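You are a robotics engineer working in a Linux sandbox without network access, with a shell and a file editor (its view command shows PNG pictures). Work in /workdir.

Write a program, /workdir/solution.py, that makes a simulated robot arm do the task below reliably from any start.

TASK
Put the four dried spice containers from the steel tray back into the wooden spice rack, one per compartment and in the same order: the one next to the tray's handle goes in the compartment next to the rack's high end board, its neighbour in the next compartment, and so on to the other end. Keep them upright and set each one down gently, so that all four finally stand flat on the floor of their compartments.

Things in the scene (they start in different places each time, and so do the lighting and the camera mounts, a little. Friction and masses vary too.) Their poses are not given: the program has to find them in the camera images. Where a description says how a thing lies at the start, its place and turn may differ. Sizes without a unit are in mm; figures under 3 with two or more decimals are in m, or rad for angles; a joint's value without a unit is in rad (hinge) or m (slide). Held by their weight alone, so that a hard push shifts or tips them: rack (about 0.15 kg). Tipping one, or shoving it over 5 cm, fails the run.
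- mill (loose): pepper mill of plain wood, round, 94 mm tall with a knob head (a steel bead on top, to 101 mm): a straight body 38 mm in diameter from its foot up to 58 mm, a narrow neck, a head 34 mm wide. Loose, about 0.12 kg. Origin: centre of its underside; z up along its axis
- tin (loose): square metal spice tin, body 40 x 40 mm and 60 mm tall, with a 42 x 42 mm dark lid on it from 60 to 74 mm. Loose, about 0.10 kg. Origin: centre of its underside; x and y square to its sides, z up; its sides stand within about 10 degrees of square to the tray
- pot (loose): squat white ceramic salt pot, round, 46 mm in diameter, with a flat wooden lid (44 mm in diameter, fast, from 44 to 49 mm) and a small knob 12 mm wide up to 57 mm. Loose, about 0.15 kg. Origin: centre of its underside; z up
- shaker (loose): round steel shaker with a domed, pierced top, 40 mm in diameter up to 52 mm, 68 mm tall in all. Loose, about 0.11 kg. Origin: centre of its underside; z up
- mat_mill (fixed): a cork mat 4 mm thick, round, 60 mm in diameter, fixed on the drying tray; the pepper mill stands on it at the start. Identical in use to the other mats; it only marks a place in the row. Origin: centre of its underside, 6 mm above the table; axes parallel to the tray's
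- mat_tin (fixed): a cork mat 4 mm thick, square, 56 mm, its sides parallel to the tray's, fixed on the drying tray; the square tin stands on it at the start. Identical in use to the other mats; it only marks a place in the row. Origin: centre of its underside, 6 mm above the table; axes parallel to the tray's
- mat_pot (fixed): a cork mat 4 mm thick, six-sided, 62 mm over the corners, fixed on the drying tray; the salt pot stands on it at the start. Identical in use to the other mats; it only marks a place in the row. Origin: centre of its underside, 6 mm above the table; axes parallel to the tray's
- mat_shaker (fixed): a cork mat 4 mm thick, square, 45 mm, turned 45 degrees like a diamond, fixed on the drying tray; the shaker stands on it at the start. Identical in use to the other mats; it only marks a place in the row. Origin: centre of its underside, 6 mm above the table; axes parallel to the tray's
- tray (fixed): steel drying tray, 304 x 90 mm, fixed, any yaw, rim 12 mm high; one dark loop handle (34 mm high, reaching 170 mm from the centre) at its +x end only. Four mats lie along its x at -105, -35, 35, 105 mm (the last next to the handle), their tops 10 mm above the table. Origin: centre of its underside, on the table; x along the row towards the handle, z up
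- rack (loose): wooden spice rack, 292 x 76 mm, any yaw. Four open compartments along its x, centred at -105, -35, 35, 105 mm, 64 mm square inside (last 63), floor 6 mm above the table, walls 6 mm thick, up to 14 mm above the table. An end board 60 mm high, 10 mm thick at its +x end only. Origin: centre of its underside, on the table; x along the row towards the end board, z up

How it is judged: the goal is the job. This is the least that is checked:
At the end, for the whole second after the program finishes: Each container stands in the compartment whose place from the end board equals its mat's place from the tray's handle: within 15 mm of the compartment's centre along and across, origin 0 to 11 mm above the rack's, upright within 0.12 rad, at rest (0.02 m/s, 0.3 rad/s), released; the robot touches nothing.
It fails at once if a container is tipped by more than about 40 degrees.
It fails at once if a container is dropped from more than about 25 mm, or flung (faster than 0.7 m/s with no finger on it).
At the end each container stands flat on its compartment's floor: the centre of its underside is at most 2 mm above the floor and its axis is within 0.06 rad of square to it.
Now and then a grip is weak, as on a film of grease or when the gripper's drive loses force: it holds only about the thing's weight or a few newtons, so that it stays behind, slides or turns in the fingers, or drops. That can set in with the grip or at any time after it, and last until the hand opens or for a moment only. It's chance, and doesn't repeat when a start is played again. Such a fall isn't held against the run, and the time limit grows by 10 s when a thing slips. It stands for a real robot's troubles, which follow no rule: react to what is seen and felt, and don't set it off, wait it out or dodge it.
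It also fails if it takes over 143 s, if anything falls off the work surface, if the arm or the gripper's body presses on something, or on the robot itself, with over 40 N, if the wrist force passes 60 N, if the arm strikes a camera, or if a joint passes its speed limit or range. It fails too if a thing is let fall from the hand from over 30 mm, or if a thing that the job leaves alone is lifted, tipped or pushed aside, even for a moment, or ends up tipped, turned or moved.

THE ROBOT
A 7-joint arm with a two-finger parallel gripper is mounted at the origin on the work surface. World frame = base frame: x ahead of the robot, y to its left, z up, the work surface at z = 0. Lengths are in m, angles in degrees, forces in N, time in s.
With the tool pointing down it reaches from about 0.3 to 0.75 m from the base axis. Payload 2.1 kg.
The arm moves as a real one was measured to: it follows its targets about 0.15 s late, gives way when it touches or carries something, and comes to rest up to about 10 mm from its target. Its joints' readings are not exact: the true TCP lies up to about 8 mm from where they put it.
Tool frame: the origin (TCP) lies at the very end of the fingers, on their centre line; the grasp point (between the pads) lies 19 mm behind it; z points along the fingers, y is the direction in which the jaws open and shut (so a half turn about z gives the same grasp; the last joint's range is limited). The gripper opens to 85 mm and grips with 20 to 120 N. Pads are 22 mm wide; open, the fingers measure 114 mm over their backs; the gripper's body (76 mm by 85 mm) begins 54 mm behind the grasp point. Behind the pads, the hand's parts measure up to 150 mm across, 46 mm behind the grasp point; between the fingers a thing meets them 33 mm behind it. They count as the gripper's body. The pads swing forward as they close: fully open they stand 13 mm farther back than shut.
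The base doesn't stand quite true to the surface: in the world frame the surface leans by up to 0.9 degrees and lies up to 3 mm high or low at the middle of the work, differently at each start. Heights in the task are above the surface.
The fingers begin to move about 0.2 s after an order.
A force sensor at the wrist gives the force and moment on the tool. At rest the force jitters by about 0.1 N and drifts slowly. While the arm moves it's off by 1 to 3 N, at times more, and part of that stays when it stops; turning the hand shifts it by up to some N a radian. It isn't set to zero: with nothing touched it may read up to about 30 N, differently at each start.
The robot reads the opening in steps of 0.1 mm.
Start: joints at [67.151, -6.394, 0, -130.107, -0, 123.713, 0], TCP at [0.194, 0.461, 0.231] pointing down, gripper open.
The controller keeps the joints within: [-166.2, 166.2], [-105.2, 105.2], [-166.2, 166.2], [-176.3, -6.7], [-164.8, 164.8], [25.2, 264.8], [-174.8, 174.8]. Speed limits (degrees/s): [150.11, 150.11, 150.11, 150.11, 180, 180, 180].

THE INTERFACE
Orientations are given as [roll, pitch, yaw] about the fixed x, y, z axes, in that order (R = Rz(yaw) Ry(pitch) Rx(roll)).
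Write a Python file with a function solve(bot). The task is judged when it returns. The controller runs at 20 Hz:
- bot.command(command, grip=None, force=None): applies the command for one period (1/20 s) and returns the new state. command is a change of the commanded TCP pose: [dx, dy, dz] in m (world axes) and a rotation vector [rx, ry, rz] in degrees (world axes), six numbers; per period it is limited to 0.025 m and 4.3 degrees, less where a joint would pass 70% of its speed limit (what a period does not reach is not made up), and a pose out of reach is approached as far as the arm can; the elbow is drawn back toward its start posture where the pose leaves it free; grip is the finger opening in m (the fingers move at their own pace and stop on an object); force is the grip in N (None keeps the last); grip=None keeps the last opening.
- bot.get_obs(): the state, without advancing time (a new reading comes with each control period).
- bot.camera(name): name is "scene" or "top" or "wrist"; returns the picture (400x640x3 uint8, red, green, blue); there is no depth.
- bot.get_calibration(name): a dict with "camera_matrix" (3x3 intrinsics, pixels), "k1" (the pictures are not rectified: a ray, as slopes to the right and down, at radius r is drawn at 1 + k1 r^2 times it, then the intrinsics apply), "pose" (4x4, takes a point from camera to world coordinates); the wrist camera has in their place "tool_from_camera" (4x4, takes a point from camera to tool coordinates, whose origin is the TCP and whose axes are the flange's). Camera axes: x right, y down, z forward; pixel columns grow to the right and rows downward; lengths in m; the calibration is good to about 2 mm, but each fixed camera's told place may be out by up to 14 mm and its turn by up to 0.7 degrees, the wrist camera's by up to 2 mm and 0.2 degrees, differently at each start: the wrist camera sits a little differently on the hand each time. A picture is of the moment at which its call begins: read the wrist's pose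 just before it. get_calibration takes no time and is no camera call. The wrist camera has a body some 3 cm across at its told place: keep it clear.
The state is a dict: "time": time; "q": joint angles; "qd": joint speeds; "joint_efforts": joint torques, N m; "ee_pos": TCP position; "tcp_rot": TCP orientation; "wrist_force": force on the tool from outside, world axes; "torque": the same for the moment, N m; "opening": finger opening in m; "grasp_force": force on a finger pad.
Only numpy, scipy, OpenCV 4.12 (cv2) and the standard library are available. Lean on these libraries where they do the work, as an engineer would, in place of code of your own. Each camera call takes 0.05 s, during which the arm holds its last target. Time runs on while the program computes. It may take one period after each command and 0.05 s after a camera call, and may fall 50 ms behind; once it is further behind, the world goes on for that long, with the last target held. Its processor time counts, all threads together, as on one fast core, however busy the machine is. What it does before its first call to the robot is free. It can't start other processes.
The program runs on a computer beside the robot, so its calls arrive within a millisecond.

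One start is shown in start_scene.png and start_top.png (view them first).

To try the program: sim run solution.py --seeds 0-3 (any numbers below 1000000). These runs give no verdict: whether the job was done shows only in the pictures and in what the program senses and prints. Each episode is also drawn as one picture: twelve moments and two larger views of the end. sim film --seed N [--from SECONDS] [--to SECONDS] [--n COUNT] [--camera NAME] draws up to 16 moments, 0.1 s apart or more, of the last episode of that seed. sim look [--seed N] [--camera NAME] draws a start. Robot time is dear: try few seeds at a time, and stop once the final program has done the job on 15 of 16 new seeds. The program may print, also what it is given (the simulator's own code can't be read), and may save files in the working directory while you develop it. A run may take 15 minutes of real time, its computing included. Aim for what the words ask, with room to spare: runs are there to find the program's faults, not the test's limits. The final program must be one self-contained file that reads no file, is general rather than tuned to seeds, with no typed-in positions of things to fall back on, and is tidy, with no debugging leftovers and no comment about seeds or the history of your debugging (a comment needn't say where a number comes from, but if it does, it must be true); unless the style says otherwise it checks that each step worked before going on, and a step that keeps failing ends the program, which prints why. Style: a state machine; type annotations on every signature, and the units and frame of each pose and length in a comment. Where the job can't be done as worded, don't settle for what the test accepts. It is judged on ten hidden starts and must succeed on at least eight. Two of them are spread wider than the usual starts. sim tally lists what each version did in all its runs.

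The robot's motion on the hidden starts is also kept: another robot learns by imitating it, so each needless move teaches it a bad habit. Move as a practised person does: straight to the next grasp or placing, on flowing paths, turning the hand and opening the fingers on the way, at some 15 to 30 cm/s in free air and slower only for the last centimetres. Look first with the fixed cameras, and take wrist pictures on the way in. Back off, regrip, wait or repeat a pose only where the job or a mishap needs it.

View /workdir/start_scene.png

View /workdir/start_top.png

```bash
cd /workdir; ls -la; sim --help; sim run --help; sim look --help; sim film --help; nproc; python3 -V
```

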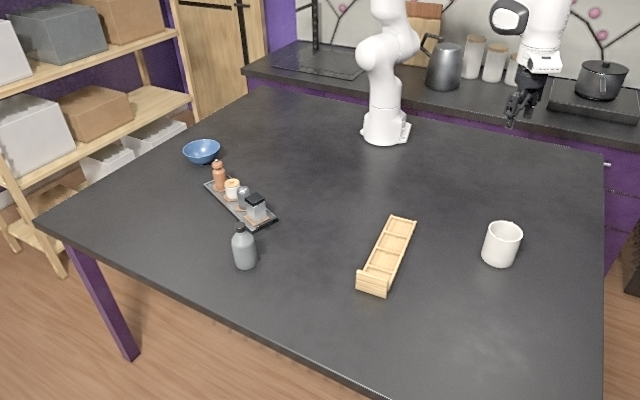

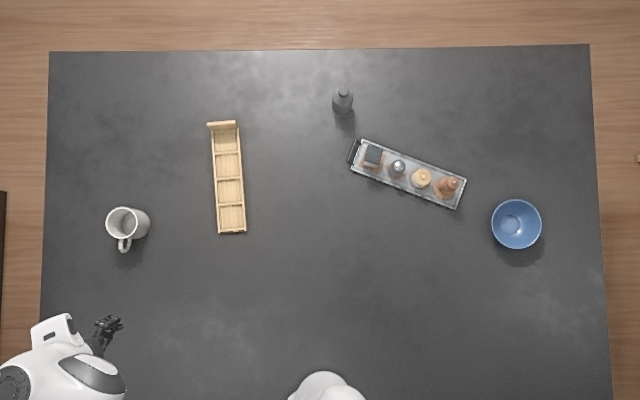

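```text
total 652
drwxr-xr-x  3 agent agent   4096 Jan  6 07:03 .
drwxr-xr-x 23 root  root    4096 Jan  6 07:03 ..
drwxr-xr-x  2 agent agent   4096 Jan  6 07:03 pics
-rw-r--r--  1 agent agent 354314 Jan  1  1970 start_scene.png
-rw-r--r--  1 agent agent 295387 Jan  1  1970 start_top.png
usage: sim [-h] {run,look,film,tally} ...

positional arguments:
  {run,look,film,tally}

options:
  -h, --help            show this help message and exit
usage: sim run [-h] [--seeds SEEDS] [--film] program

positional arguments:
  program

options:
  -h, --help     show this help message and exit
  --seeds SEEDS
  --film
usage: sim look [-h] [--seed SEED] [--camera CAMERA]

options:
  -h, --help       show this help message and exit
  --seed SEED
  --camera CAMERA
usage: sim film [-h] [--seed SEED] [--from START] [--to STOP] [--n N]
                [--camera CAMERA]

options:
  -h, --help       show this help message and exit
  --seed SEED
  --from START
  --to STOP
  --n N
  --camera CAMERA
4
Python 3.13.15
```

```bash
cd /workdir; for s in 0 1 2 3; do sim look --seed $s --camera top; done; sim look --seed 0 --camera wrist; sim look --seed 0; ls pics; python3 -c "import cv2,scipy,numpy;print(cv2.__version__,scipy.__version__,numpy.__version__)"; pip list 2>/dev/null
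```

```text
picture: /workdir/pics/look_1.png
picture: /workdir/pics/look_2.png
picture: /workdir/pics/look_3.png
picture: /workdir/pics/look_4.png
picture: /workdir/pics/look_5.png
picture: /workdir/pics/look_6.png
look_1.png
look_2.png
look_3.png
look_4.png
look_5.png
look_6.png
4.12.0 1.16.1 2.3.5
```

```bash
cd /workdir; python3 -c "
import cv2,numpy as np
I=[cv2.imread(f'pics/look_{i}.png') for i in range(1,7)]
print([i.shape for i in I])
cv2.imwrite('m.png',np.vstack([np.hstack(I[i:i+2]) for i in (0,2,4)]))"
```

View /workdir/m.png

```text
[(400, 640, 3), (400, 640, 3), (400, 640, 3), (400, 640, 3), (400, 640, 3), (400, 640, 3)]
```

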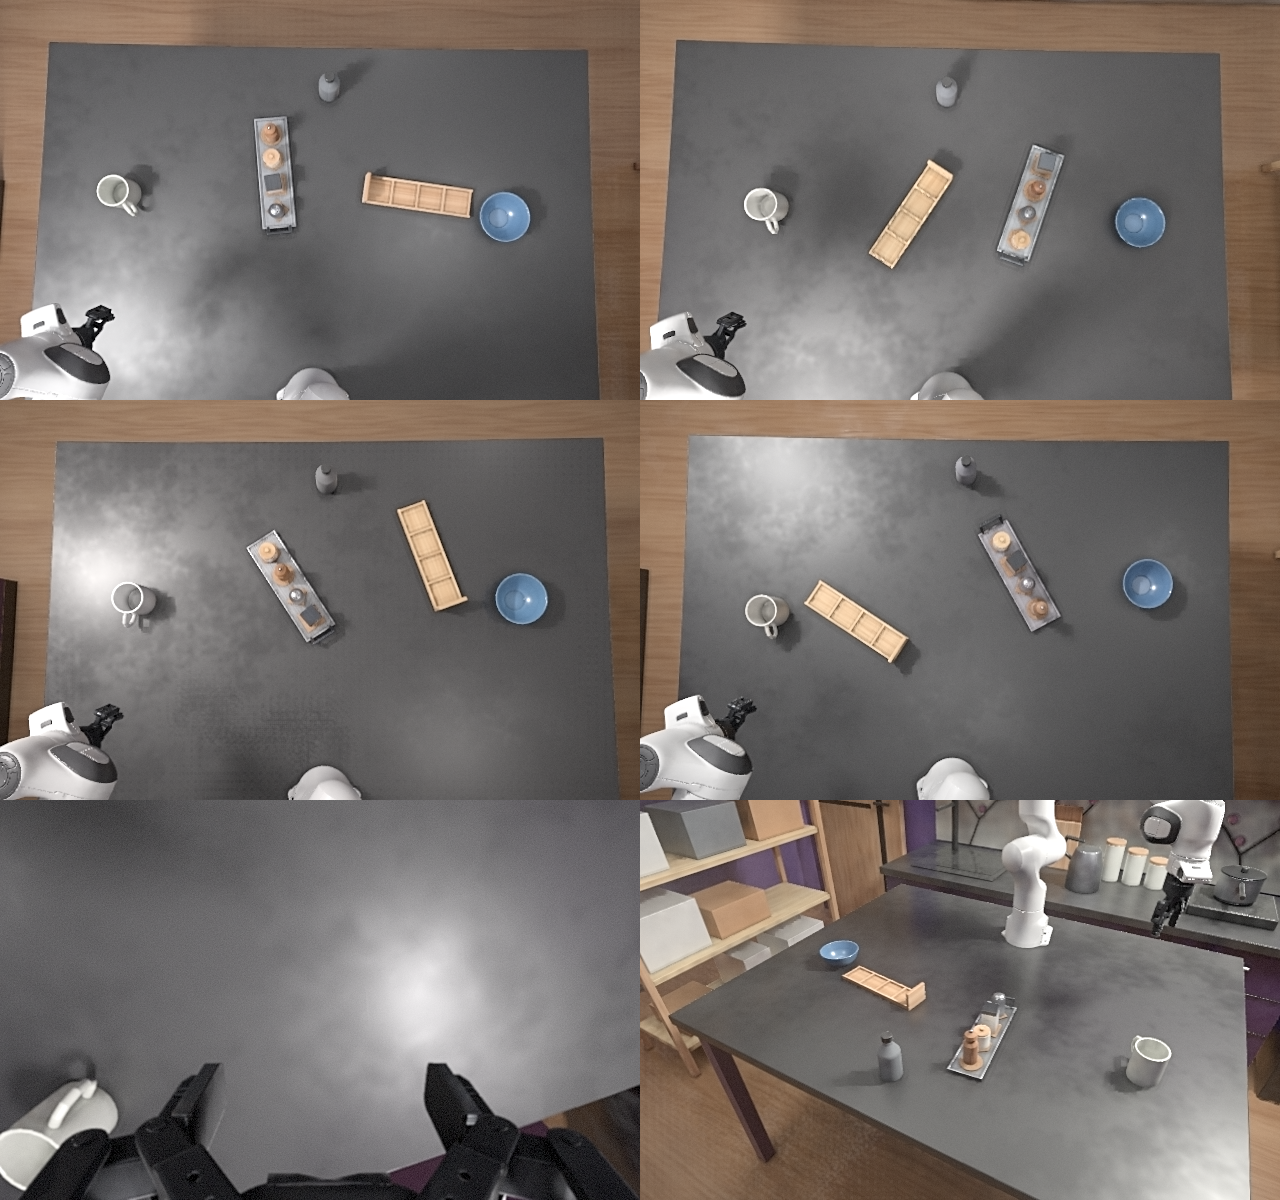

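```bash
cd /workdir; mkdir -p data; cat > probe0.py <<'E'
import numpy as np, cv2, pickle, os, time
def solve(bot):
    np.set_printoptions(precision=4,suppress=True)
    d={'obs':bot.get_obs()}
    for n in ('scene','top','wrist'):
        d[n]=bot.camera(n); d['cal_'+n]=bot.get_calibration(n); print(n,d['cal_'+n])
    print(d['obs'])
    k=len([f for f in os.listdir('/workdir/data') if f.startswith('start')])
    pickle.dump(d,open(f'/workdir/data/start_{k}_{int(time.time()*1000)%100000}.pkl','wb'))
E
time sim run probe0.py --seeds 0-1; ls data; sim tally
```

```text
seed 0: ran (1.45 s)
  peaks (forces smoothed over 0.04 s; joint_speed as a share of its limit): {'wrist_N': 0.03, 'joint_speed': 0.0}
  printed:
    scene {'camera_matrix': array([[411.4837,   0.    , 318.0523],
           [  0.    , 411.4837, 198.4324],
           [  0.    ,   0.    ,   1.    ]]), 'k1': -0.01584172963685711, 'pose': array([[-0.4731,  0.5173, -0.7131,  1.3672],
           [ 0.8807,  0.2973, -0.3687,  0.4329],
           [ 0.0213, -0.8025, -0.5963,  0.7694],
           [ 0.    ,  0.    ,  0.    ,  1.    ]])}
    top {'camera_matrix': array([[487.7467,   0.    , 320.6351],
           [  0.    , 487.7467, 202.1368],
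           [  0.    ,   0.    ,   1.    ]]), 'k1': 0.043254944283478265, 'pose': array([[ 0.0054, -0.9967,  0.0811,  0.4066],
           [-0.9999, -0.0046,  0.0098, -0.0278],
           [-0.0094, -0.0812, -0.9967,  1.342 ],
           [ 0.    ,  0.    ,  0.    ,  1.    ]])}
    wrist {'camera_matrix': array([[345.9396,   0.    , 320.4048],
           [  0.    , 345.9396, 195.6297],
           [  0.    ,   0.    ,   1.    ]]), 'k1': -0.03884675043613527, 'tool_from_camera': array([[-0.0011,  0.9518,  0.3068, -0.0797],
           [-1.    , -0.0011, -0.    ,  0.0005],
           [ 0.0003, -0.3068,  0.9518, -0.1418],
           [ 0.    ,  0.    ,  0.    ,  1.    ]])}
    {'time': 0.0, 'q': array([  67.1493,   -6.4356,    0.0027, -130.1586,   -0.    ,  123.703 ,
              0.0026]), 'qd': array([-0.1   , -0.036 , -0.0757,  0.006 ,  0.0464,  0.1532,  0.0061]), 'joint_efforts': array([ -0.1133, -26.9232,  -0.1932,  22.8544,   0.6558,   2.4082,
            -0.0117]), 'ee_pos': array([0.194 , 0.4604, 0.2313]), 'tcp_rot': array([179.9997,   0.02  ,  67.1493]), 'wrist_force': array([  3.7639,   7.3184, -12.2638]), 'torque': array([ 0.1764, -0.2293, -0.0847]), 'grasp_force': 0.0, 'opening': 0.085386}
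seed 1: ran (1.45 s)
  peaks (forces smoothed over 0.04 s; joint_speed as a share of its limit): {'wrist_N': 0.04, 'joint_speed': 0.0}
  printed:
    scene {'camera_matrix': array([[411.4837,   0.    , 318.0523],
           [  0.    , 411.4837, 198.4324],
           [  0.    ,   0.    ,   1.    ]]), 'k1': -0.01584172963685711, 'pose': array([[-0.4971,  0.5267, -0.6896,  1.3639],
           [ 0.8677,  0.2935, -0.4013,  0.463 ],
           [-0.0089, -0.7978, -0.6029,  0.7449],
           [ 0.    ,  0.    ,  0.    ,  1.    ]])}
    top {'camera_matrix': array([[487.7467,   0.    , 320.6351],
           [  0.    , 487.7467, 202.1368],
           [  0.    ,   0.    ,   1.    ]]), 'k1': 0.043254944283478265, 'pose': array([[ 0.0148, -0.9972,  0.0727,  0.412 ],
           [-0.9997, -0.0161, -0.0163,  0.0082],
           [ 0.0174, -0.0724, -0.9972,  1.3161],
           [ 0.    ,  0.    ,  0.    ,  1.    ]])}
    wrist {'camera_matrix': array([[345.9396,   0.    , 320.4048],
           [  0.    , 345.9396, 195.6297],
           [  0.    ,   0.    ,   1.    ]]), 'k1': -0.03884675043613527, 'tool_from_camera': array([[-0.0011,  0.9518,  0.3068, -0.0797],
           [-1.    , -0.0011, -0.    ,  0.0005],
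           [ 0.0003, -0.3068,  0.9518, -0.1418],
           [ 0.    ,  0.    ,  0.    ,  1.    ]])}
    {'time': 0.0, 'q': array([  67.1509,   -6.4335,    0.0003, -130.1598,    0.0005,  123.7072,
             -0.0007]), 'qd': array([-0.0853, -0.0033,  0.1056,  0.0826,  0.0575,  0.0925,  0.0437]), 'joint_efforts': array([ -0.3237, -26.5637,  -0.4203,  22.9928,   0.6756,   2.4427,
            -0.0125]), 'ee_pos': array([0.194 , 0.4605, 0.2312]), 'tcp_rot': array([-179.9996,    0.019 ,   67.1517]), 'wrist_force': array([ 1.1131, -6.9168, -3.1608]), 'torque': array([-0.0744,  0.0182, -0.0835]), 'grasp_force': 0.0, 'opening': 0.085386}
2 run
start_0_42981.pkl
start_1_43028.pkl
version 1, probe0.py: 2 runs, on seeds 0-1; peak wrist force 0 N, highest fall 0 mm, largest shift of a thing to be left alone 0 mm
The program as it stands hasn't run.

real	0m3.918s
user	0m0.032s
sys	0m0.008s
```

```bash
cd /workdir; mkdir -p looks; for s in $(seq 0 39); do p=$(sim look --seed $s --camera top | awk '{print $2}'); mv $p looks/top_$s.png;  p=$(sim look --seed $s --camera scene | awk '{print $2}'); mv $p looks/scene_$s.png; done; python3 -c "
import cv2,numpy as np
I=[cv2.imread(f'looks/top_{i}.png')[40:320,70:570] for i in range(4,28)]
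cv2.imwrite('m.png',np.vstack([np.hstack(I[i:i+4]) for i in range(0,24,4)]))"; sim tally
```

View /workdir/m.png

```text
version 1, probe0.py: 2 runs, on seeds 0-1; peak wrist force 0 N, highest fall 0 mm, largest shift of a thing to be left alone 0 mm
The program as it stands hasn't run.
```

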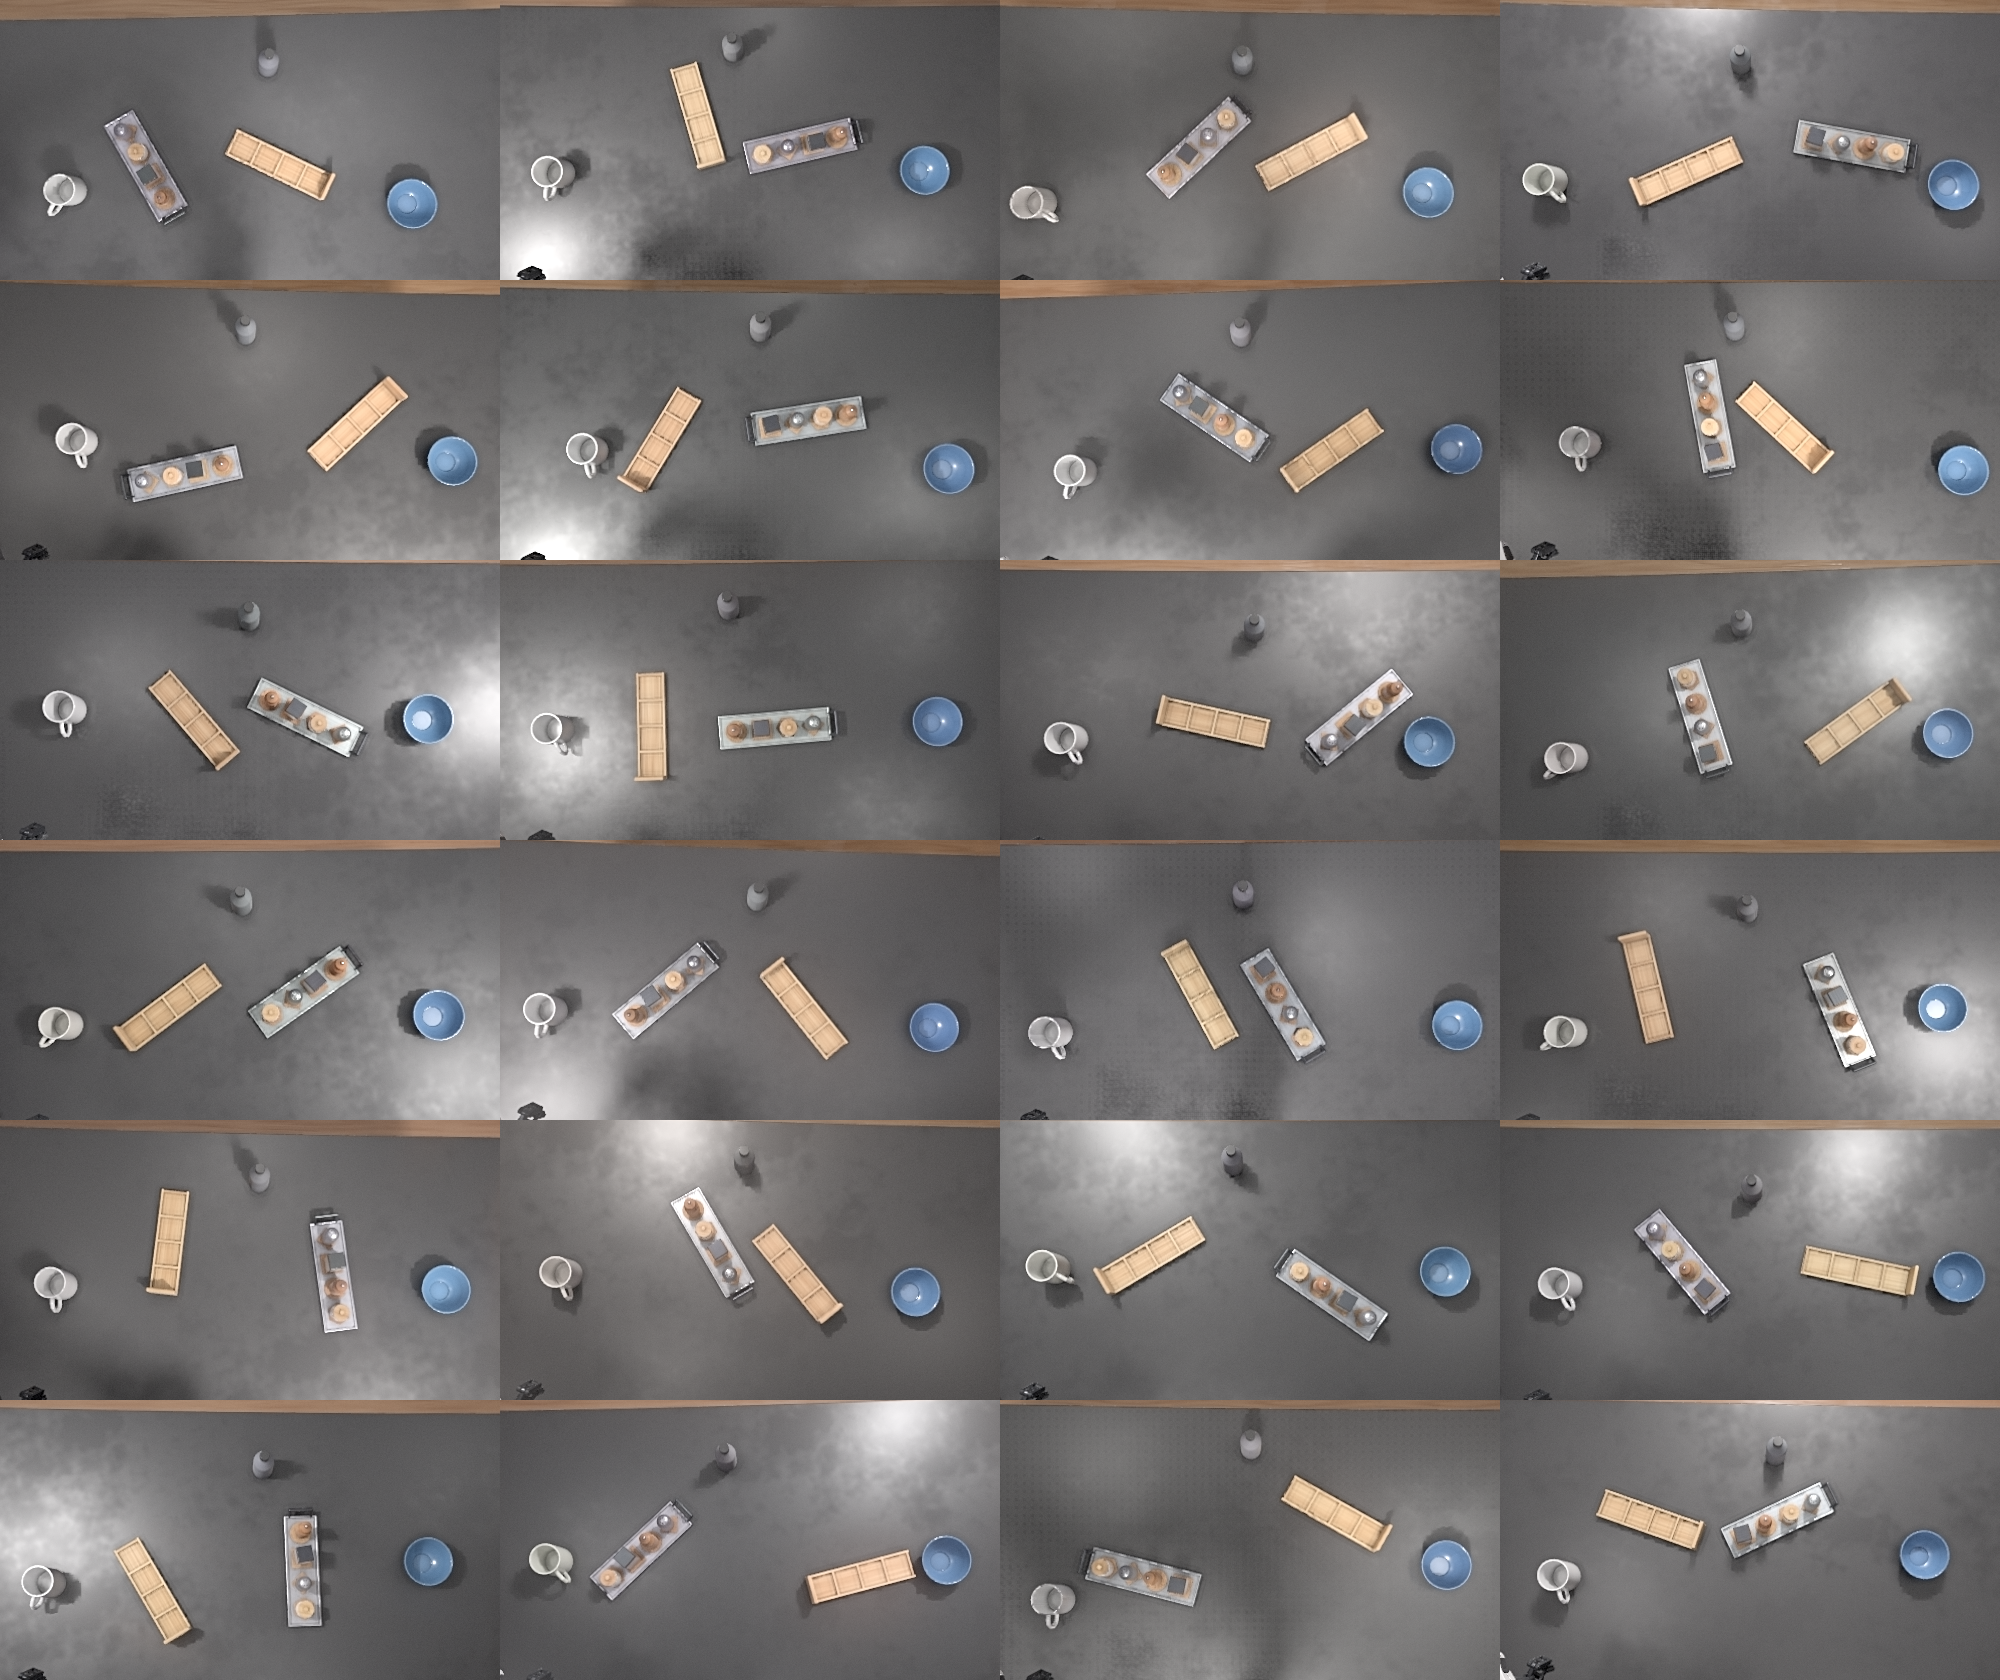

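```bash
cd /workdir; python3 -c "
import cv2,numpy as np
def z(f,x,y,w=160,h=160): return cv2.resize(cv2.imread(f)[y:y+h,x:x+w],None,fx=4,fy=4,interpolation=cv2.INTER_CUBIC)
cv2.imwrite('m.png',np.vstack([np.hstack([z('start_top.png',325,80),z('start_top.png',150,100),z('looks/top_19.png',330,130)]),np.hstack([z('start_scene.png',170,125),z('start_scene.png',310,180),z('looks/scene_0.png',230,160)])]))"
```

View /workdir/m.png

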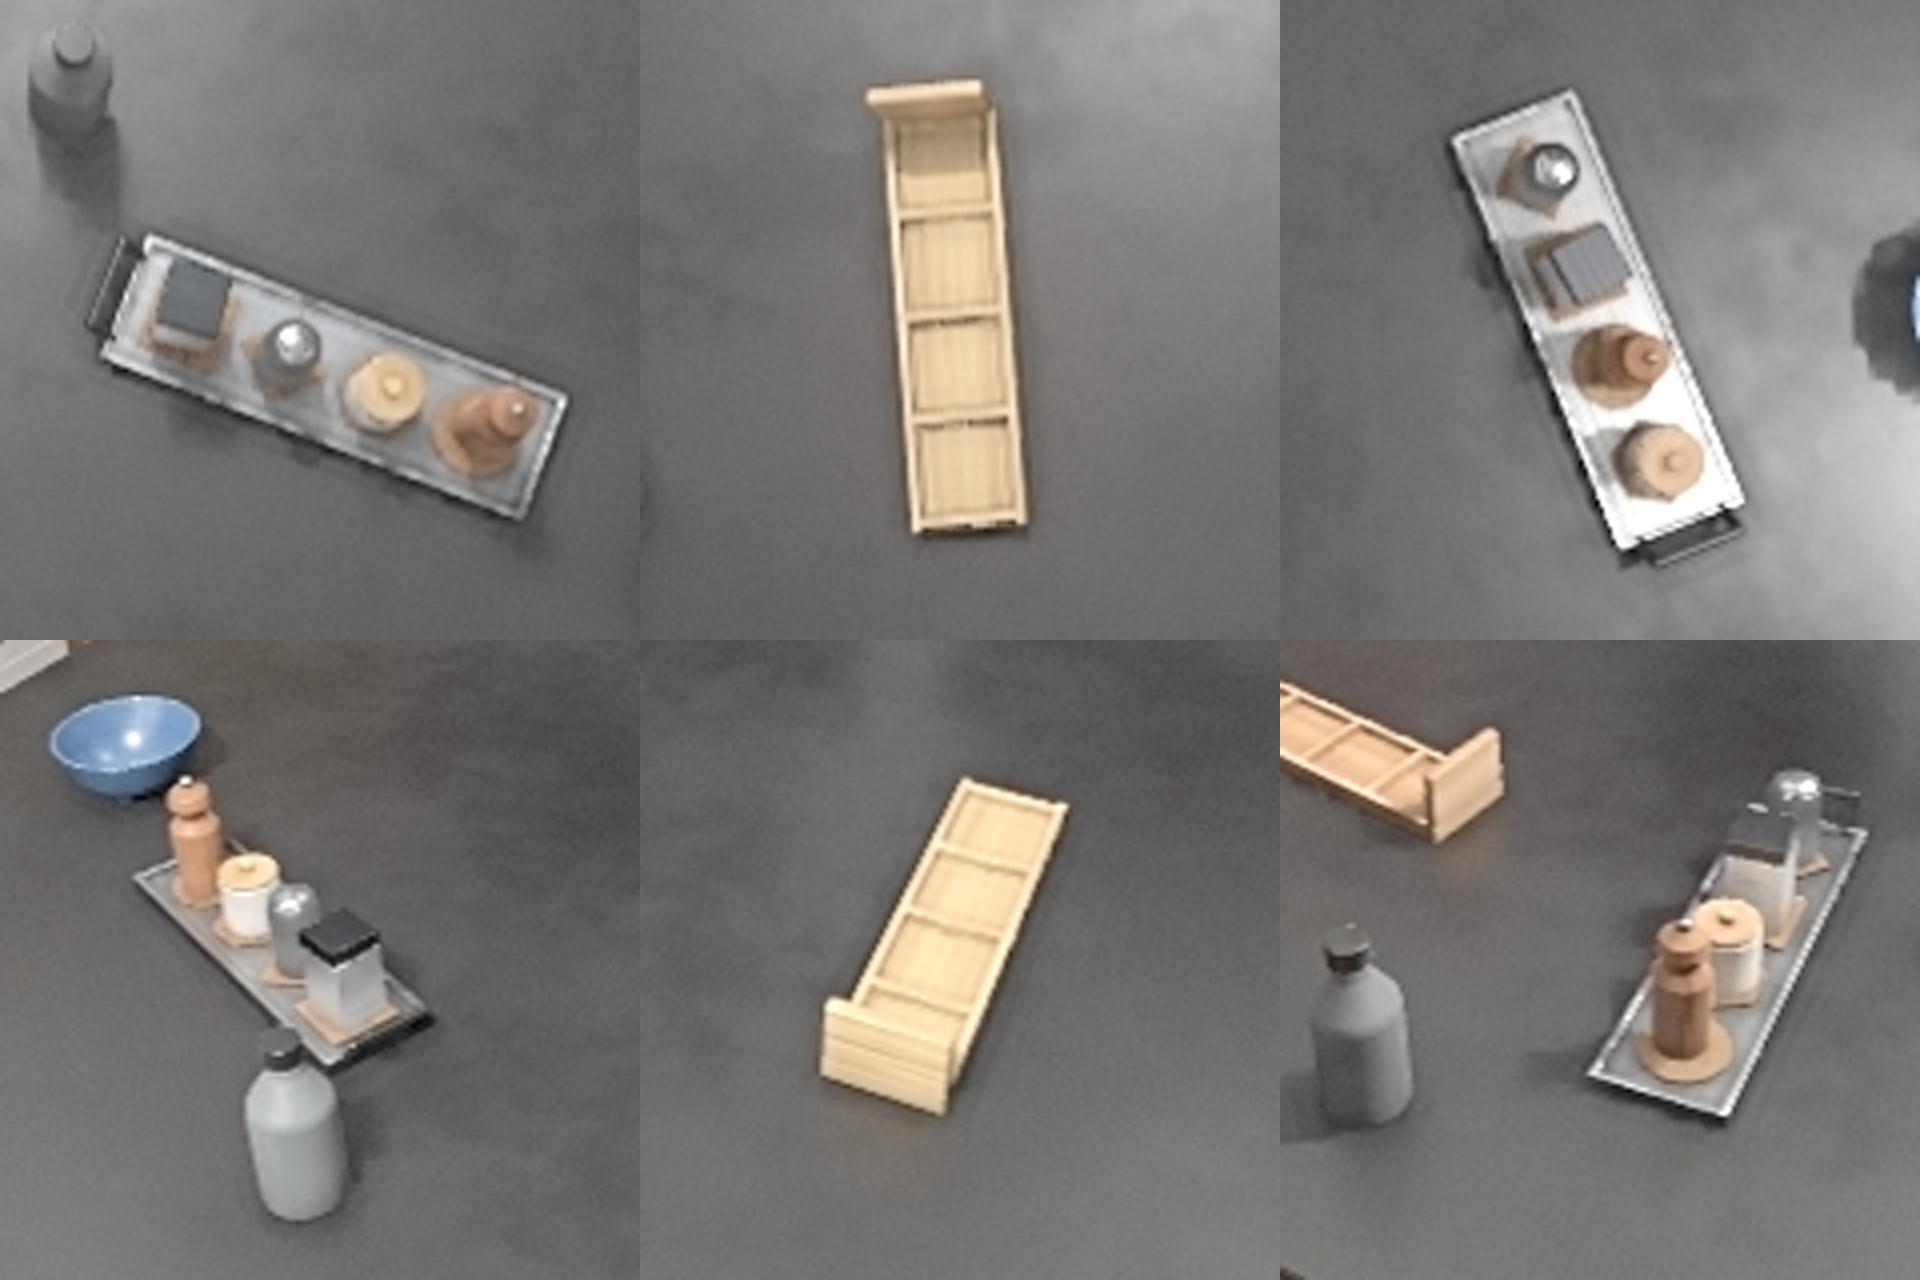

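```bash
cd /workdir; cat > probe1.py <<'E'
import numpy as np, cv2, pickle
from scipy.spatial.transform import Rotation as Ro
def solve(bot):
    np.set_printoptions(precision=4,suppress=True)
    cal={n:bot.get_calibration(n) for n in ('scene','top','wrist')}
    log=[];pics=[]
    def back(u,v,z):
        c=cal['top'];K=c['camera_matrix'];d=np.array([(u-K[0,2])/K[0,0],(v-K[1,2])/K[1,1]]);d=d/(1+c['k1']*d@d)
        r=c['pose'][:3,:3]@np.r_[d,1];o=c['pose'][:3,3];return o+r*(z-o[2])/r[2]
    o=bot.get_obs();cur=np.r_[o['ee_pos'],o['tcp_rot'][2]]
    def snap(n='wrist'):
        o=bot.get_obs();pics.append((n,o,bot.camera(n)))
    def go(p,T,grip=None,hold=0,every=0,force=None):
        nonlocal cur
        a=cur.copy();p=np.array(p,float);n=int(T*20)
        for i in range(1,n+1+hold):
            s=min(1,i/n);s=s**3*(10-15*s+6*s*s);q=a+(p-a)*s;d=q-cur;cur=q
            o=bot.command([*d[:3],0,0,d[3]],grip,force);log.append((cur.copy(),o))
            if every and i%every==0:snap()
    snap('top');snap('scene');snap()
    mill=back(271,129,.1);pot=back(273,158,.06);sh=back(276,210,.07)
    ty=np.degrees(np.arctan2(*(mill-sh)[1::-1]));print(mill,pot,sh,ty)
    r0=back(457,202,.01);r3=back(378,190,.01);ry=np.degrees(np.arctan2(*(r0-r3)[1::-1]));print(r0,r3,ry)
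    go([*pot[:2],.2,ty],2.5,hold=15,every=10);snap()
    go([*pot[:2],.13,ty],.8,hold=10);snap()
    go([*mill[:2],.14,ty],.8,hold=10);snap()
    go([*mill[:2],.10,ty],.8,hold=10);snap()
    go([*mill[:2],.058,ty],.8,hold=10);snap()
    go(cur,1.5,grip=0,force=40);snap();snap('scene')
    go([*mill[:2],.16,ty],1,hold=10);snap()
    go([*r0[:2],.16,ry],2.5,hold=10,every=10);snap()
    go([*r0[:2],.10,ry],.8,hold=10);snap();snap('scene');snap('top')
    f0=log[-1][1]['wrist_force'][2]
    for i in range(70):
        cur=cur-[0,0,.001,0];o=bot.command([0,0,-.001,0,0,0]);log.append((cur.copy(),o))
        if o['wrist_force'][2]-f0>8:break
    snap();go(cur,.3);go(cur,1.2,grip=.085);snap()
    go([*r0[:2],.16,ry],1,hold=10);snap()
    go([*(r0+r3)[:2]/2,.16,ry+90],2,hold=10);snap()
    go([*(r0+r3)[:2]/2,.16,ry+180],2,hold=10);snap()
    go([*sh[:2],.13,ty+90],2,hold=10,grip=.06);snap()
    pickle.dump((cal,log,pics),open('/workdir/data/p1.pkl','wb'))
E
sim run probe1.py --seeds 0; python3 -c "
import cv2,numpy as np,pickle
cal,log,pics=pickle.load(open('data/p1.pkl','rb'))
I=[p[2][:,:,::-1] for p in pics if p[0]=='wrist'];print(len(I))
ix=[4,7,8,9,10,11,12,13,17,20,21,22,23,24,25,26,27,28]
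I=[I[min(i,len(I)-1)] for i in ix]
cv2.imwrite('m.png',np.vstack([np.hstack(I[i:i+3]) for i in range(0,18,3)]))"
```

View /workdir/m.png

```text
seed 0: ran (32.3 s)
  peaks (forces smoothed over 0.04 s; joint_speed as a share of its limit): {'wrist_N': 10.58, 'joint_speed': 0.45}
  printed:
    [0.6968 0.1139 0.1   ] [0.628  0.1121 0.06  ] [0.4889 0.1014 0.07  ] 3.431936966259324
    [ 0.5171 -0.386   0.01  ] [ 0.5491 -0.1717  0.01  ] -98.49224110255373
seed 0 drawn, picture: /workdir/pics/film_3_0.png
1 run
28
```

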